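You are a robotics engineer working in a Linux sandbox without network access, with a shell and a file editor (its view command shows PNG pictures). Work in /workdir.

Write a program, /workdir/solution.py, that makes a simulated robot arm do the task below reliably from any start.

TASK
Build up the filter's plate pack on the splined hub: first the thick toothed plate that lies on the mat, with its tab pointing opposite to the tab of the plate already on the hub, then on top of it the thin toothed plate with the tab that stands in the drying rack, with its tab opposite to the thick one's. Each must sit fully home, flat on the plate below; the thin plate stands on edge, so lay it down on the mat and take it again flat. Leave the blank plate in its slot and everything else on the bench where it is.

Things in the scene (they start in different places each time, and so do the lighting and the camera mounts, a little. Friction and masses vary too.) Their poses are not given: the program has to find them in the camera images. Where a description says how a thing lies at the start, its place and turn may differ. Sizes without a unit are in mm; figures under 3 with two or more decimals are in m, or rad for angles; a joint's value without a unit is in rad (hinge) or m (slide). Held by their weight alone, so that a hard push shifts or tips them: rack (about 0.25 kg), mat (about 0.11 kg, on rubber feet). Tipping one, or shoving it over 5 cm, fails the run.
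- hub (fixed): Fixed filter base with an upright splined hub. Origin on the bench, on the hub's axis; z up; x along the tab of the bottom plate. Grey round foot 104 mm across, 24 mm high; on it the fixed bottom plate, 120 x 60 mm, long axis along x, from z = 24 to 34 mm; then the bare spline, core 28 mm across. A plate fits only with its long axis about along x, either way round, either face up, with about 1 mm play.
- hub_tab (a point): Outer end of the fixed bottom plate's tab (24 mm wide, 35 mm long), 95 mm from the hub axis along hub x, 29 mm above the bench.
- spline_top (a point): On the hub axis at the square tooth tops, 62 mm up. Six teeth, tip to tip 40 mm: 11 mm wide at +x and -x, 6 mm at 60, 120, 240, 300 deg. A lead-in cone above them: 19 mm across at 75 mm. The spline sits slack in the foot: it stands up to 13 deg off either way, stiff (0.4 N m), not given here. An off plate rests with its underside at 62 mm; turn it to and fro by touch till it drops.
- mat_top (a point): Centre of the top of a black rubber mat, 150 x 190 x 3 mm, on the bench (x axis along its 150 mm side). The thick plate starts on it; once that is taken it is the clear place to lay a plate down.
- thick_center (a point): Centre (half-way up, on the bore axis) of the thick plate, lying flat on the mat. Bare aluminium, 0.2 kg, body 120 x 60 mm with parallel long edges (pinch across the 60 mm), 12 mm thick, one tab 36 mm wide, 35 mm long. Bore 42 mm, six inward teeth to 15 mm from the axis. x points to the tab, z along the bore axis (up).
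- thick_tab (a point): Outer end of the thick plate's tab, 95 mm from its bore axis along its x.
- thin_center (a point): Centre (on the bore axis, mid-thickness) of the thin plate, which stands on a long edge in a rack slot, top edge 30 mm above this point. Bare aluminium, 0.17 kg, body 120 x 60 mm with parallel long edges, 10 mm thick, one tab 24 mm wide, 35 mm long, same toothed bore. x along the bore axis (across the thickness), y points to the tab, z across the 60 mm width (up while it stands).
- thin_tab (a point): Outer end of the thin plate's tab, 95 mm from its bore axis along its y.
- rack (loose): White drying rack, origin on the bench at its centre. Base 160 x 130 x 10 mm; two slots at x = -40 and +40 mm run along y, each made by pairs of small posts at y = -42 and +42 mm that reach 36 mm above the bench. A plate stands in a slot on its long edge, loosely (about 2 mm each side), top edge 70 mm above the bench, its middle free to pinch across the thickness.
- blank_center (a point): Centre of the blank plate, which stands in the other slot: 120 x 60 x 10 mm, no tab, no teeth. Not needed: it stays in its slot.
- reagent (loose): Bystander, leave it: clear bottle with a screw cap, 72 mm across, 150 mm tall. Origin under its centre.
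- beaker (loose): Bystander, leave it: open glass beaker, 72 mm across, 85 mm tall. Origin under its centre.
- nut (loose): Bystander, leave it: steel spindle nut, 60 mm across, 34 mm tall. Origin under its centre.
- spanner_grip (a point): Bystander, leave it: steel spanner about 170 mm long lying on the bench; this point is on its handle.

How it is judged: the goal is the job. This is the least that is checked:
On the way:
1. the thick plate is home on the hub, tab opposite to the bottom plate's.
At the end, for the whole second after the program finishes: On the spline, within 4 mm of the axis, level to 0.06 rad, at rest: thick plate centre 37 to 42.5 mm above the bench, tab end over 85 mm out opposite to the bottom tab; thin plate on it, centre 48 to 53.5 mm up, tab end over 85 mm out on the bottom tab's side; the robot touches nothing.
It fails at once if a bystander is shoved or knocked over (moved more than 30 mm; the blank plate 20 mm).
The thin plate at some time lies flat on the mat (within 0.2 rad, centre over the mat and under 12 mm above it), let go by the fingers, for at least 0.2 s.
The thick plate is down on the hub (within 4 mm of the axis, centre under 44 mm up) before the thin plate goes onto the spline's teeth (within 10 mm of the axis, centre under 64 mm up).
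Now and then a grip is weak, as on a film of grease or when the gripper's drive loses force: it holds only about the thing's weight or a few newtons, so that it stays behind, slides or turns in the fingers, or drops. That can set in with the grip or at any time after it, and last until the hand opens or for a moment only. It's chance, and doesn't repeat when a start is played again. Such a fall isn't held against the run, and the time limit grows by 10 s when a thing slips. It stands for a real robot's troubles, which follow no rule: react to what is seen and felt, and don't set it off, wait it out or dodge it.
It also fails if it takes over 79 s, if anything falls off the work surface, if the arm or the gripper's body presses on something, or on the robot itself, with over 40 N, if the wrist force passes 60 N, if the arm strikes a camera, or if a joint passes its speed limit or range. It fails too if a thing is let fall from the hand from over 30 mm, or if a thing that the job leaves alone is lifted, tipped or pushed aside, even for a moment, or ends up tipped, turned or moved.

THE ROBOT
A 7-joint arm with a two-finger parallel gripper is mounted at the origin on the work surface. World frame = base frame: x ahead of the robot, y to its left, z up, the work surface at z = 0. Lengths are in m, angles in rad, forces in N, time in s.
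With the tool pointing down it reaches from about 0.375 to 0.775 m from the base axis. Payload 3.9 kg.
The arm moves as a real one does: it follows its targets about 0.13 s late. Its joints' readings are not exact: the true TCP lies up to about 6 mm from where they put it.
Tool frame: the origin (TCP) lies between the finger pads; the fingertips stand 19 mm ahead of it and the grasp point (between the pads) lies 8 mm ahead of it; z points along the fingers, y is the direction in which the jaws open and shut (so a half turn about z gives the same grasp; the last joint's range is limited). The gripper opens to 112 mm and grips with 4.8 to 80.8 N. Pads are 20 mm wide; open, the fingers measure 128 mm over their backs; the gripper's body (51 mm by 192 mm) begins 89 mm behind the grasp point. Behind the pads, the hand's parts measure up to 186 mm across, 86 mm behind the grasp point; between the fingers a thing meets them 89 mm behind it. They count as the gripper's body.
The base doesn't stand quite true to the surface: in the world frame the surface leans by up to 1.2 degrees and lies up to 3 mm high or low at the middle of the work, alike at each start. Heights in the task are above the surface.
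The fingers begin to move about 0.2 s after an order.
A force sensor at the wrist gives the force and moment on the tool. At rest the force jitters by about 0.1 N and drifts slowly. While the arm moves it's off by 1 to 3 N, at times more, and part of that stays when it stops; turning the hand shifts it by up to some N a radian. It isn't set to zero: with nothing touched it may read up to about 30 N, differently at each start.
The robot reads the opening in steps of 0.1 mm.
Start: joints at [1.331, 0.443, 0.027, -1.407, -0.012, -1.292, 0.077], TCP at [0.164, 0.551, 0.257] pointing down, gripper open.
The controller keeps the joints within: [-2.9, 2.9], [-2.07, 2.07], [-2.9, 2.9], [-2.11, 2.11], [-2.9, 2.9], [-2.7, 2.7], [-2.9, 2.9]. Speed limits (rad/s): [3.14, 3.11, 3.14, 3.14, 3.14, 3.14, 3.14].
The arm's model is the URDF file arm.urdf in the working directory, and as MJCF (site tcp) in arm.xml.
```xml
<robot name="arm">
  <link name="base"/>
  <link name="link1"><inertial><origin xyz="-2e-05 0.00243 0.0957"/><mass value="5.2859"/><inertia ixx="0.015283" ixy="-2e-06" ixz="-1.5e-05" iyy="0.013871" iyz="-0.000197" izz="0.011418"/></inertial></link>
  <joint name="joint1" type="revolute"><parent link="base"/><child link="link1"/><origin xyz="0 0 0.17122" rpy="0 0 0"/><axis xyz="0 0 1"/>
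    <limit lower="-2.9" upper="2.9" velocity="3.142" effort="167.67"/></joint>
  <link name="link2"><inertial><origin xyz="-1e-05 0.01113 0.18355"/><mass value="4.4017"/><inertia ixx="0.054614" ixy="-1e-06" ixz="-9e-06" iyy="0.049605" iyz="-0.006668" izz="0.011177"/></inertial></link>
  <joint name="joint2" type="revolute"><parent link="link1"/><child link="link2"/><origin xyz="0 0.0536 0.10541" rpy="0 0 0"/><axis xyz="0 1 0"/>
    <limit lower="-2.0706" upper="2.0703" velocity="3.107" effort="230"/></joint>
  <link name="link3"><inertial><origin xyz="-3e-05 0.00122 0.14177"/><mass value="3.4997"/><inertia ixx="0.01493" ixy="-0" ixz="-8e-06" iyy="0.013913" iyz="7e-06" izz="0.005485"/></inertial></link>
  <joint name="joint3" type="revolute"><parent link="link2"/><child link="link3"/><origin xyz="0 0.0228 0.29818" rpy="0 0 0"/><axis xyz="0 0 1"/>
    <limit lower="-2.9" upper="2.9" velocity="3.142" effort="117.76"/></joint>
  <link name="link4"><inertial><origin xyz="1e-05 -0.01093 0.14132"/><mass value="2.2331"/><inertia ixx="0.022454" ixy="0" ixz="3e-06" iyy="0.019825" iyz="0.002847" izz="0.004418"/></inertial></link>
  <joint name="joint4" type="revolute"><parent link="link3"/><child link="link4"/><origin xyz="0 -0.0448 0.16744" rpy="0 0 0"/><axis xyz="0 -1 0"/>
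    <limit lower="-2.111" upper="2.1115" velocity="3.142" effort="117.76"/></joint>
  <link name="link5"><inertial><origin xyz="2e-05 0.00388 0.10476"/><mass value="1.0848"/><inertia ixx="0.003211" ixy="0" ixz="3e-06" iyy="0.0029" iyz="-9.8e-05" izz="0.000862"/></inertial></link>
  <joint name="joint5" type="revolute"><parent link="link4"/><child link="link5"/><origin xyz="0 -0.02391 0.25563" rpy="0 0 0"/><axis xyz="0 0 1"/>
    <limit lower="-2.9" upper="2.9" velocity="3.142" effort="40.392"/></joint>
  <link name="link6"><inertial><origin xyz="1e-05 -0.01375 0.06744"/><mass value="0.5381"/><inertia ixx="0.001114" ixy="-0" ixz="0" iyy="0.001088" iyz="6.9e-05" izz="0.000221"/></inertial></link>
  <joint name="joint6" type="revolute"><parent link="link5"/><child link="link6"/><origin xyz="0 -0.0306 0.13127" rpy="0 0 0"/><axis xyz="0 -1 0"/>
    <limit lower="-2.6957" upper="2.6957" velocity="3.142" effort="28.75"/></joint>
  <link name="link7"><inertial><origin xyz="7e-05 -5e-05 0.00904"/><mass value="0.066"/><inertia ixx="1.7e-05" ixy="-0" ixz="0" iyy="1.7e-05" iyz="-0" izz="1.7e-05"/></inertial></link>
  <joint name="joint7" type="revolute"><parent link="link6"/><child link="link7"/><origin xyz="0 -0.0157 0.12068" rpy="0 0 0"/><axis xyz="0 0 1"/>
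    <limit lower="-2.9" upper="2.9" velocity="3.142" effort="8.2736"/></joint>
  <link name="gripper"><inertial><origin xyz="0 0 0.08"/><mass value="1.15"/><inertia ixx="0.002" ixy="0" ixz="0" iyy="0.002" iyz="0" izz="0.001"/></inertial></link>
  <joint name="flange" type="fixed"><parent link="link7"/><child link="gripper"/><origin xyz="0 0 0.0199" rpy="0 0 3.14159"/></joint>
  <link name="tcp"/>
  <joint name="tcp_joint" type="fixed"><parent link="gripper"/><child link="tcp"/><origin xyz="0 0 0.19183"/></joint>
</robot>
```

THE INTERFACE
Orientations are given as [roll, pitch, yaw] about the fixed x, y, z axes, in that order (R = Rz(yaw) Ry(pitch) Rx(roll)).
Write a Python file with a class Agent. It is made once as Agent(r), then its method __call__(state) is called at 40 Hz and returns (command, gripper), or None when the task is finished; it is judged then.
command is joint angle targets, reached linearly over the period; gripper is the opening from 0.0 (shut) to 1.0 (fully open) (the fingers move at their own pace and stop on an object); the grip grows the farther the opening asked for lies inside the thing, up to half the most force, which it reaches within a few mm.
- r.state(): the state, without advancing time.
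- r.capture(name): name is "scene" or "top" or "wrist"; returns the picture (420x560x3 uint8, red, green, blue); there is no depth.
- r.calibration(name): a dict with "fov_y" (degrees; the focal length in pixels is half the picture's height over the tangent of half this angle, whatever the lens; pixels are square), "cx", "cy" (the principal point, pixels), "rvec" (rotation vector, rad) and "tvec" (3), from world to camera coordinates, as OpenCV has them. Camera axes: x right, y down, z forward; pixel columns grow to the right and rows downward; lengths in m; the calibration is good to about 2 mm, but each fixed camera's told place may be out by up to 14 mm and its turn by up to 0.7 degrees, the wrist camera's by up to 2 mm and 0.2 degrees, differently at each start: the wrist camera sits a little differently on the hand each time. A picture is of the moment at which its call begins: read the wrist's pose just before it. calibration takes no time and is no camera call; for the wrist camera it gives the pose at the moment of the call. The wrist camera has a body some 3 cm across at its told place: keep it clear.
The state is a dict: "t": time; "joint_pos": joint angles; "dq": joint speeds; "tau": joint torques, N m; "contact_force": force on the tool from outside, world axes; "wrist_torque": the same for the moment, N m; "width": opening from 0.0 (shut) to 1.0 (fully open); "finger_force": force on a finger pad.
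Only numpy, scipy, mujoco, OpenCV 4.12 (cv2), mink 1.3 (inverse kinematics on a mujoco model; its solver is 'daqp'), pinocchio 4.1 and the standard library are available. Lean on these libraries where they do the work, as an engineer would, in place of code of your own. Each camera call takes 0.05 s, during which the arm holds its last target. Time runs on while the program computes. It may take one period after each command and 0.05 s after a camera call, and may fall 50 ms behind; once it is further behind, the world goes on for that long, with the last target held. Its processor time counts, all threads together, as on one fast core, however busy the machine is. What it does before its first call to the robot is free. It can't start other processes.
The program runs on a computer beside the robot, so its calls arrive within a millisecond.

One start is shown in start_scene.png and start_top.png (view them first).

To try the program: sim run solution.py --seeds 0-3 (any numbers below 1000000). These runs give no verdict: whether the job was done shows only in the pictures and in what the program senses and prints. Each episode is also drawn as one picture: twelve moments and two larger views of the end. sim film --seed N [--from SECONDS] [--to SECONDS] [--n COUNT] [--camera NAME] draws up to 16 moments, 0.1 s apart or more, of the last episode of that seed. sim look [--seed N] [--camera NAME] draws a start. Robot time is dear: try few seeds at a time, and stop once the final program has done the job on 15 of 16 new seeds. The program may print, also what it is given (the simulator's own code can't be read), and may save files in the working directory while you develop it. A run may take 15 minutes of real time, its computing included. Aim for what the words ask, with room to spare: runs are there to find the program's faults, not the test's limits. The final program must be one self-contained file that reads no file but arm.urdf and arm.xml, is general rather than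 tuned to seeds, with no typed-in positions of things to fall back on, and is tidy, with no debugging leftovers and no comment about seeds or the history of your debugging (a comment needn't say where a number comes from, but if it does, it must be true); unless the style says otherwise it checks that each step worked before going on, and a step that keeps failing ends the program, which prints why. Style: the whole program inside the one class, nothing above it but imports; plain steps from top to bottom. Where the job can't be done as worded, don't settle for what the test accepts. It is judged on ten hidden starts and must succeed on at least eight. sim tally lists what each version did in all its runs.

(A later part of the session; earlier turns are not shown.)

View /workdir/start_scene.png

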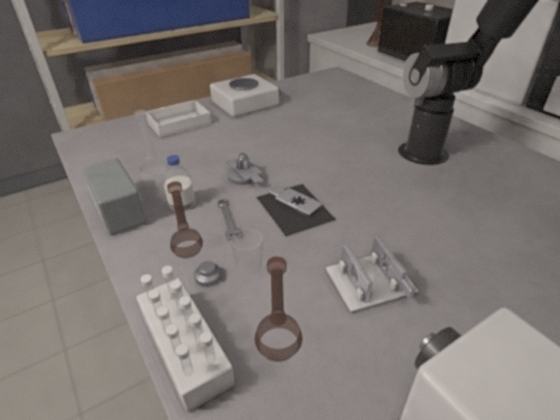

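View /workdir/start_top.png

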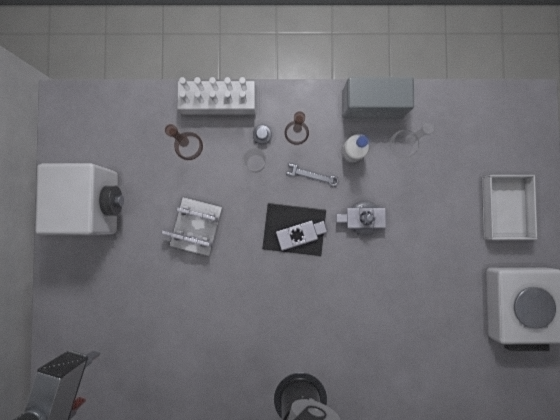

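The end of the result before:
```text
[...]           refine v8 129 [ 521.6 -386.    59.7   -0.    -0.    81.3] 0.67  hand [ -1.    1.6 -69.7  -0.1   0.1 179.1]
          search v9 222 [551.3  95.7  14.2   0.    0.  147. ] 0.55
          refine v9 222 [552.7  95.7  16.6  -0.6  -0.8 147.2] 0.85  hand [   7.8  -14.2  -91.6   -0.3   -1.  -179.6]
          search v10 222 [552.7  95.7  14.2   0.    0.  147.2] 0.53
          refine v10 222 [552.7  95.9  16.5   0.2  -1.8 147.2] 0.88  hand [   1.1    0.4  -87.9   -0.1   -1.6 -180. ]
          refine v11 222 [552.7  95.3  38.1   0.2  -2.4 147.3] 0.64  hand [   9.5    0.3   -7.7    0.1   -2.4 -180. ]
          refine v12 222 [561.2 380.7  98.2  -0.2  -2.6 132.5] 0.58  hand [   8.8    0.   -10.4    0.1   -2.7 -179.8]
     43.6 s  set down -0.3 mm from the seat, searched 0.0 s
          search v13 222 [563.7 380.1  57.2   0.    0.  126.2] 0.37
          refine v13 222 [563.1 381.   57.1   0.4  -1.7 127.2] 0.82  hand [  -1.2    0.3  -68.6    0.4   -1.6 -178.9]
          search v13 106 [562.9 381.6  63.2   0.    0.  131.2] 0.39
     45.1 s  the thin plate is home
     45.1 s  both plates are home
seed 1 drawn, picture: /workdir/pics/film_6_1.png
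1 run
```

View /workdir/pics/film_6_1.png

```bash
cd /workdir; python ld.py 12848506; python ld.py 12848506 5 20.3 6
```

View /workdir/m.png

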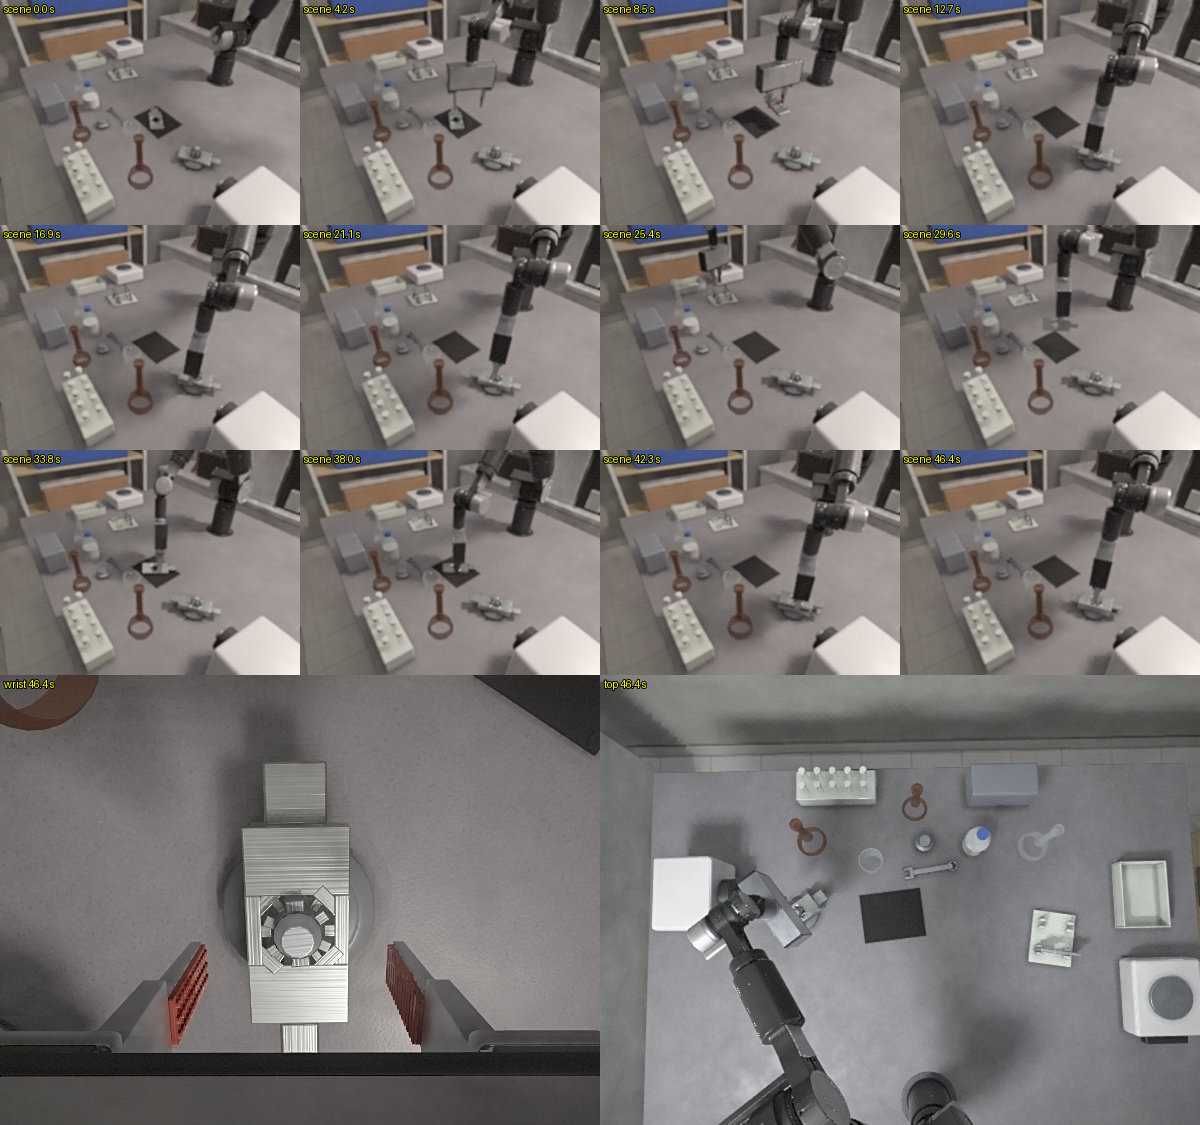

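```text
5.02 [554.15 106.27  41.14] 61.4 err [ 0.55 10.13 27.67] F [0. 0. 0.] M [0. 0. 0.] w 84 89.3 ff 0.0
5.17 [554.48 103.39  32.93] 61.6 err [ 0.45  4.   10.82] F [ 0.2   0.21 -1.31] M [-0.02 -0.01  0.01] w 84 84.2 ff 0.0
5.32 [554.48 103.39  32.93] 61.6 err [-0.01  0.42  1.  ] F [ 0.01  0.7  -1.13] M [0.   0.01 0.01] w 84 84.0 ff 0.0
5.47 [554.48 103.39  31.68] 61.6 err [0.44 0.37 1.67] F [ 0.16  0.85 -0.7 ] M [ 0.01 -0.01  0.02] w 84 84.0 ff 0.0
5.62 [554.48 103.39  30.18] 61.6 err [0.51 0.39 2.38] F [ 0.07  1.06 -0.65] M [ 0.01 -0.    0.02] w 84 84.0 ff 0.0
5.77 [554.48 103.39  28.68] 61.6 err [0.13 0.29 1.84] F [ 0.14  0.87 -0.81] M [ 0.01 -0.   -0.01] w 84 84.0 ff 0.0
5.92 [554.48 103.39  27.18] 61.6 err [-0.01  0.25  1.57] F [-0.05  0.91 -0.97] M [-0.    0.    0.02] w 84 84.0 ff 0.0
6.07 [554.48 103.39  25.68] 61.6 err [-0.05  0.24  1.5 ] F [ 0.31  0.63 -0.54] M [ 0.   -0.02  0.  ] w 84 84.0 ff 0.0
6.22 [554.48 103.39  26.07] 61.6 err [-0.07  0.24 -0.16] F [-0.19  1.29  9.96] M [0.3  0.51 0.02] w 84 84.0 ff 5.5
6.37 [554.48 103.39  27.18] 61.6 err [-0.07  0.23 -1.29] F [-0.24  1.13  9.8 ] M [ 0.32  0.5  -0.  ] w 0 84.0 ff 5.4
6.52 [554.48 103.39  27.18] 61.6 err [-0.07  0.23 -1.29] F [-0.26  1.17  9.88] M [0.32 0.49 0.01] w 0 84.0 ff 5.4
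6.67 [554.48 103.39  27.18] 61.6 err [-0.47  0.31 -1.36] F [-5.86  3.77 10.4 ] M [0.85 1.72 0.02] w 0 76.3 ff 5.6
6.82 [554.48 103.39  27.18] 61.6 err [-0.26  0.21 -1.32] F [-1.2   1.76  6.7 ] M [0.26 0.4  0.01] w 0 59.6 ff 43.1
6.97 [554.48 103.39  32.18] 61.6 err [-0.26  0.21 -6.33] F [-1.14  1.67  7.04] M [0.21 0.38 0.02] w 0 59.6 ff 43.2
7.12 [554.48 103.39  45.85] 61.6 err [ -2.62  -0.41 -18.45] F [-0.47  1.88 -3.2 ] M [0.02 0.01 0.  ] w 0 59.6 ff 40.4
7.27 [554.48 103.39  47.18] 61.6 err [-3.08 -0.53 -7.56] F [ 0.23  0.02 -2.2 ] M [-0.   -0.03  0.02] w 0 59.6 ff 40.4
7.42 [554.48 103.39  47.18] 61.6 err [-0.85  0.05 -1.57] F [ 0.2   0.63 -2.36] M [ 0.   -0.    0.02] w 0 59.6 ff 40.4
7.62 [554.48 103.39  59.22] 61.6 err [ -0.84   0.06 -12.05] F [-0.09  0.75 -3.76] M [ 0.03 -0.01  0.01] w 0 59.6 ff 40.4
7.77 [554.48 103.39  85.4 ] 61.6 err [ -1.14  -0.02 -25.68] F [ 0.25 -0.11 -2.7 ] M [0.   0.01 0.02] w 0 59.6 ff 40.4
7.92 [554.48 103.39 104.14] 61.6 err [  0.07   0.3  -19.21] F [-0.62  0.21 -1.56] M [0.01 0.   0.01] w 0 59.6 ff 40.4
8.07 [545.23 106.83 105.57] 63.2 err [10.04 -2.97 -2.57] F [ 0.04  1.92 -1.4 ] M [ 0.03 -0.07  0.01] w 0 59.6 ff 40.4
8.22 [506.57 123.51 105.57] 71.4 err [ 37.87 -18.73   0.75] F [ 2.21  0.28 -3.69] M [-0.13 -0.16  0.01] w 0 59.6 ff 40.4
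8.37 [469.97 152.71 105.57] 84.8 err [ 38.69 -32.32   0.66] F [-0.3   0.28 -1.85] M [-0.09  0.    0.02] w 0 59.6 ff 40.4
8.52 [467.64 199.34 105.57] 100.7 err [  8.43 -49.21   2.44] F [-2.43  0.21 -2.64] M [-0.13  0.18  0.08] w 0 59.6 ff 40.4
8.67 [502.17 265.95 105.57] 115.8 err [-27.9  -69.68   5.63] F [-2.96  0.28 -3.41] M [-0.17  0.21  0.12] w 0 59.6 ff 40.4
8.82 [547.04 334.66 105.57] 126.9 err [-39.52 -73.44   8.2 ] F [ 0.59 -0.31 -2.73] M [-0.04 -0.01  0.18] w 0 59.6 ff 40.4
8.97 [570.9  370.76 105.57] 131.8 err [-21.75 -43.84   6.96] F [ 1.41  2.08 -2.69] M [ 0.2  -0.24  0.24] w 0 59.6 ff 40.4
9.12 [571.43 371.58 105.57] 131.9 err [-1.08 -9.83  3.35] F [ 1.38  3.16 -2.63] M [ 0.22 -0.22  0.25] w 0 59.6 ff 40.4
9.27 [571.43 371.58 105.2 ] 131.9 err [ 1.65 -4.13  4.06] F [ 0.68  1.66 -2.58] M [-0.01 -0.12  0.24] w 0 59.6 ff 40.4
9.47 [571.17 371.78  92.67] 131.9 err [ 0.83 -1.87 14.33] F [ 0.53  1.68 -2.08] M [-0.01 -0.13  0.24] w 0 59.6 ff 40.4
9.62 [571.05 371.86  87.34] 131.9 err [1.87 0.61 8.97] F [ 0.41  1.65 -2.3 ] M [ 0.03 -0.12  0.24] w 0 59.6 ff 40.4
9.77 [571.05 371.86  86.94] 131.9 err [0.01 0.05 1.21] F [ 0.46  1.41 -2.55] M [-0.01 -0.09  0.24] w 0 59.6 ff 40.4
9.92 [571.05 371.86  85.78] 131.9 err [0.3  0.15 1.6 ] F [ 0.29  1.36 -2.46] M [-0.   -0.12  0.24] w 0 59.6 ff 40.4
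10.07 [571.05 371.86  84.6 ] 131.9 err [0.27 0.14 1.8 ] F [ 0.71  1.39 -2.44] M [-0.01 -0.1   0.23] w 0 59.6 ff 40.4
10.22 [571.05 371.86  83.46] 131.9 err [ 0.05 -0.01  1.2 ] F [ 0.87  1.08 -2.32] M [-0.01 -0.1   0.24] w 0 59.6 ff 40.4
10.37 [571.05 371.86  82.3 ] 131.9 err [ 0.04 -0.02  1.15] F [ 0.72  1.19 -2.39] M [-0.02 -0.11  0.25] w 0 59.6 ff 40.4
10.52 [571.05 371.86  81.14] 131.9 err [ 0.04 -0.02  1.16] F [ 0.88  1.17 -2.43] M [ 0.01 -0.11  0.23] w 0 59.6 ff 40.4
10.67 [571.05 371.86  79.95] 131.9 err [ 0.04 -0.02  1.2 ] F [ 0.63  1.43 -2.43] M [ 0.02 -0.11  0.23] w 0 59.6 ff 40.4
10.82 [571.05 371.86  78.77] 131.9 err [ 0.03 -0.02  1.19] F [ 0.61  1.56 -2.48] M [ 0.   -0.11  0.25] w 0 59.6 ff 40.4
10.97 [570.88 371.7   76.91] 130.8 err [0.21 0.14 1.85] F [ 0.82  1.49 -2.12] M [-0.01 -0.11  0.23] w 0 59.6 ff 40.4
11.12 [570.52 371.39  74.36] 128.6 err [0.38 0.32 2.5 ] F [ 0.85  1.38 -2.42] M [-0.01 -0.11  0.24] w 0 59.6 ff 40.4
11.27 [570.15 371.09  71.75] 126.5 err [0.35 0.32 2.57] F [ 0.82  1.21 -2.52] M [-0.01 -0.11  0.23] w 0 59.6 ff 40.4
11.42 [570.03 371.05  69.5 ] 125.9 err [0.09 0.35 2.38] F [-1.85  5.06 -0.47] M [0.84 0.54 0.4 ] w 0 59.6 ff 40.4
11.57 [569.96 371.08  68.9 ] 125.9 err [0.01 0.37 1.44] F [-1.63  2.58  2.78] M [0.38 0.47 0.61] w 0 59.6 ff 40.4
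11.72 [569.91 371.08  68.61] 125.9 err [0.03 0.35 0.78] F [-1.54  2.53  2.86] M [0.42 0.45 0.63] w 0 59.6 ff 40.4
11.87 [569.87 371.08  68.37] 125.9 err [0.05 0.34 0.52] F [-1.62  2.89  3.01] M [0.45 0.43 0.62] w 0 59.6 ff 40.4
12.02 [569.84 371.08  68.2 ] 125.9 err [0.07 0.33 0.35] F [-1.14  2.95  3.2 ] M [0.48 0.41 0.63] w 0 59.6 ff 40.4
12.17 [569.82 371.08  67.99] 125.9 err [0.08 0.33 0.31] F [-1.04  3.22  2.84] M [0.53 0.32 0.63] w 0 59.6 ff 40.4
12.32 [569.82 371.09  67.9 ] 125.9 err [0.08 0.32 0.21] F [-0.9   3.34  3.24] M [0.56 0.29 0.6 ] w 0 59.6 ff 40.4
12.47 [569.82 371.1   67.81] 125.9 err [0.07 0.3  0.17] F [-0.72  3.53  3.32] M [0.59 0.25 0.62] w 0 59.6 ff 40.4
12.62 [569.82 371.13  67.74] 125.9 err [0.07 0.26 0.14] F [-0.45  3.69  3.23] M [0.63 0.19 0.61] w 0 59.6 ff 40.4
12.77 [569.82 371.17  67.75] 125.9 err [0.06 0.22 0.07] F [-0.45  3.8   3.43] M [0.66 0.17 0.62] w 0 59.6 ff 40.4
12.92 [569.82 371.22  67.72] 125.9 err [0.06 0.18 0.07] F [-0.23  3.99  3.43] M [0.68 0.13 0.62] w 0 59.6 ff 40.4
13.07 [569.82 371.27  67.7 ] 125.9 err [0.05 0.12 0.03] F [0.02 4.04 3.4 ] M [0.71 0.07 0.6 ] w 0 59.6 ff 40.4
13.22 [569.82 371.33  67.68] 125.9 err [ 0.05  0.05 -0.01] F [0.32 4.13 3.5 ] M [0.74 0.03 0.6 ] w 0 59.6 ff 40.4
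13.37 [569.82 371.4   67.66] 125.9 err [ 0.04 -0.02 -0.04] F [0.49 4.38 3.53] M [ 0.78 -0.01  0.61] w 0 59.6 ff 40.4
13.52 [569.82 371.48  67.61] 125.9 err [ 0.04 -0.11 -0.05] F [0.74 4.66 3.23] M [ 0.83 -0.09  0.6 ] w 0 59.6 ff 40.4
13.67 [569.82 371.57  67.57] 125.9 err [ 0.03 -0.2  -0.1 ] F [1.18 4.78 3.41] M [ 0.87 -0.16  0.59] w 0 59.6 ff 40.4
13.82 [569.82 371.68  67.51] 125.9 err [ 0.02 -0.31 -0.12] F [1.54 5.   3.16] M [ 0.94 -0.24  0.57] w 0 59.6 ff 40.4
13.97 [569.82 371.8   67.42] 125.9 err [ 0.01 -0.45 -0.15] F [1.84 5.42 3.16] M [ 0.98 -0.37  0.58] w 0 59.6 ff 40.4
14.12 [569.82 371.95  67.32] 125.9 err [-0.01 -0.61 -0.19] F [2.64 5.77 3.02] M [ 1.08 -0.5   0.57] w 0 59.6 ff 40.4
14.27 [569.87 372.12  67.24] 125.9 err [-0.07 -0.79 -0.28] F [3.28 6.21 3.01] M [ 1.18 -0.66  0.57] w 0 59.6 ff 40.4
14.42 [569.94 372.32  67.14] 125.9 err [-0.15 -0.99 -0.4 ] F [3.05 6.25 3.16] M [ 1.16 -0.65  0.56] w 0 59.6 ff 40.4
14.57 [570.01 372.52  67.  ] 125.9 err [-0.22 -1.19 -0.55] F [3.33 6.56 3.1 ] M [ 1.22 -0.73  0.56] w 0 59.6 ff 40.4
14.72 [570.1  372.73  66.85] 125.9 err [-0.32 -1.42 -0.73] F [3.8  6.77 3.22] M [ 1.27 -0.79  0.56] w 0 59.6 ff 40.4
14.87 [570.2  372.95  66.66] 125.9 err [-0.41 -1.62 -0.83] F [2.62 6.07 3.16] M [ 1.12 -0.53  0.54] w 0 59.6 ff 40.4
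15.02 [570.24 373.05  66.39] 125.9 err [-0.44 -1.66 -0.85] F [1.8  3.65 2.73] M [ 0.61 -0.34  0.57] w 0 59.6 ff 40.4
15.17 [570.24 373.05  66.  ] 125.9 err [-0.4  -1.58 -0.71] F [-0.15  0.71  2.47] M [-0.07  0.08  0.6 ] w 0 59.6 ff 40.4
15.32 [570.24 373.02  65.5 ] 125.9 err [-0.39 -1.51 -0.31] F [-0.5  -0.77  2.27] M [-0.44  0.2   0.59] w 0 59.6 ff 40.4
15.47 [570.23 372.92  65.07] 125.9 err [-0.38 -1.37 -0.02] F [-0.9  -1.88  2.33] M [-0.65  0.27  0.6 ] w 0 59.6 ff 40.4
15.62 [570.23 372.79  64.64] 125.9 err [-0.38 -1.23  0.28] F [-0.68 -1.96  2.43] M [-0.68  0.23  0.6 ] w 0 59.6 ff 40.4
15.77 [570.23 372.69  64.21] 125.9 err [-0.39 -1.13  0.54] F [ 0.12 -1.33  2.3 ] M [-0.57  0.06  0.6 ] w 0 59.6 ff 40.4
15.92 [570.23 372.57  63.73] 125.9 err [-0.37 -1.    0.74] F [-1.29 -2.18  2.27] M [-0.76  0.36  0.62] w 0 59.6 ff 40.4
16.07 [570.12 372.38  63.29] 125.9 err [-0.23 -0.77  0.79] F [-3.34 -3.38  2.38] M [-0.98  0.77  0.64] w 0 59.6 ff 40.4
16.22 [569.94 372.15  62.94] 125.9 err [-0.04 -0.54  1.  ] F [-4.16 -3.98  2.83] M [-1.09  0.98  0.66] w 0 59.6 ff 40.4
16.37 [569.71 371.89  62.66] 125.9 err [ 0.2  -0.26  1.27] F [-5.07 -4.54  2.8 ] M [-1.22  1.18  0.68] w 0 59.6 ff 40.4
16.52 [569.43 371.59  62.38] 125.9 err [0.49 0.04 1.47] F [-5.49 -4.64  2.74] M [-1.24  1.25  0.69] w 0 59.6 ff 40.4
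16.67 [569.18 371.33  62.08] 125.9 err [0.71 0.29 1.23] F [-4.63 -3.98  2.82] M [-1.1   1.09  0.67] w 0 59.6 ff 40.4
16.82 [568.98 371.11  61.77] 125.9 err [0.89 0.49 1.1 ] F [-4.12 -3.44  2.58] M [-1.01  0.93  0.66] w 0 59.6 ff 40.4
16.97 [568.81 370.9   61.47] 125.9 err [1.04 0.68 1.  ] F [-3.56 -3.19  2.92] M [-0.91  0.84  0.64] w 0 59.6 ff 40.4
17.12 [568.66 370.72  61.1 ] 125.9 err [1.17 0.85 1.03] F [-3.08 -2.76  2.54] M [-0.85  0.73  0.65] w 0 59.6 ff 40.4
17.27 [568.53 370.56  60.73] 125.9 err [1.28 1.01 1.07] F [-2.78 -2.51  2.48] M [-0.79  0.67  0.64] w 0 59.6 ff 40.4
17.42 [568.45 370.42  60.27] 125.9 err [1.3  1.11 0.77] F [-1.31 -1.46  2.16] M [-0.56  0.33  0.6 ] w 0 59.6 ff 40.4
17.57 [568.45 370.38  60.04] 125.9 err [1.24 1.11 0.2 ] F [0.8  0.09 2.3 ] M [-0.25 -0.12  0.59] w 0 59.6 ff 40.4
17.72 [568.46 370.38  59.84] 125.9 err [1.18 1.08 0.06] F [2.79 1.5  2.57] M [ 0.03 -0.54  0.55] w 0 59.6 ff 40.4
17.87 [568.56 370.38  59.6 ] 125.9 err [1.05 1.05 0.13] F [4.74 2.69 2.23] M [ 0.3  -0.97  0.51] w 0 59.6 ff 40.4
18.02 [568.76 370.39  59.35] 125.9 err [0.84 1.03 0.34] F [5.59 3.34 2.12] M [ 0.44 -1.21  0.49] w 0 59.6 ff 40.4
18.17 [568.96 370.4   59.09] 125.9 err [0.64 1.02 0.6 ] F [5.62 3.33 2.19] M [ 0.43 -1.23  0.5 ] w 0 59.6 ff 40.4
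18.32 [569.17 370.41  58.83] 125.9 err [0.42 1.01 0.86] F [5.69 3.36 1.87] M [ 0.44 -1.23  0.48] w 0 59.6 ff 40.4
18.47 [569.39 370.42  58.51] 125.9 err [0.21 1.   1.17] F [5.7  3.3  1.93] M [ 0.45 -1.25  0.48] w 0 59.6 ff 40.4
18.62 [569.6  370.44  58.19] 125.9 err [-0.    0.99  1.5 ] F [5.84 3.44 1.69] M [ 0.45 -1.24  0.46] w 0 59.6 ff 40.4
18.77 [569.8  370.44  57.84] 125.9 err [-0.19  0.99  1.83] F [5.13 2.96 1.55] M [ 0.34 -1.1   0.49] w 0 59.6 ff 40.4
18.92 [569.98 370.44  57.47] 125.9 err [-0.38  0.97  2.01] F [5.97 3.25 1.52] M [ 0.47 -1.3   0.46] w 0 59.6 ff 40.4
19.07 [570.25 370.47  57.09] 125.9 err [-0.69  0.92  1.27] F [6.93 3.7  1.4 ] M [ 0.6  -1.52  0.45] w 0 59.6 ff 40.4
19.22 [570.55 370.51  56.7 ] 125.9 err [-1.    0.87  1.03] F [7.34 3.96 1.58] M [ 0.65 -1.58  0.44] w 0 59.6 ff 40.4
19.37 [570.88 370.57  56.31] 125.9 err [-1.34  0.81  0.8 ] F [7.85 4.21 1.45] M [ 0.74 -1.67  0.42] w 0 59.6 ff 40.4
19.52 [571.18 370.62  55.94] 125.9 err [-1.61  0.79  0.6 ] F [6.14 3.25 2.12] M [ 0.55 -1.26  0.44] w 0 59.6 ff 40.4
19.67 [571.26 370.62  55.88] 125.9 err [-1.65  0.81  0.27] F [3.85 1.84 3.4 ] M [ 0.34 -0.79  0.43] w 84 59.6 ff 40.4
19.82 [571.26 370.62  55.88] 125.9 err [-1.53  0.68 -0.11] F [ 1.25  1.2  -0.44] M [ 0.01 -0.14  0.21] w 84 60.6 ff 0.0
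19.97 [571.26 370.62  55.88] 125.9 err [-1.5  -0.6  -1.17] F [ 0.6   1.22 -1.09] M [-0.03 -0.1   0.22] w 84 76.2 ff 0.0
20.12 [571.26 370.62  57.3 ] 125.9 err [-0.38 -0.65 -2.07] F [ 0.42  1.36 -1.01] M [-0.01 -0.11  0.22] w 84 83.6 ff 0.0
20.27 [571.26 370.62  76.42] 125.9 err [ -0.9   -1.24 -20.21] F [ 1.27  1.52 -1.44] M [-0.01 -0.12  0.23] w 84 84.0 ff 0.0
```

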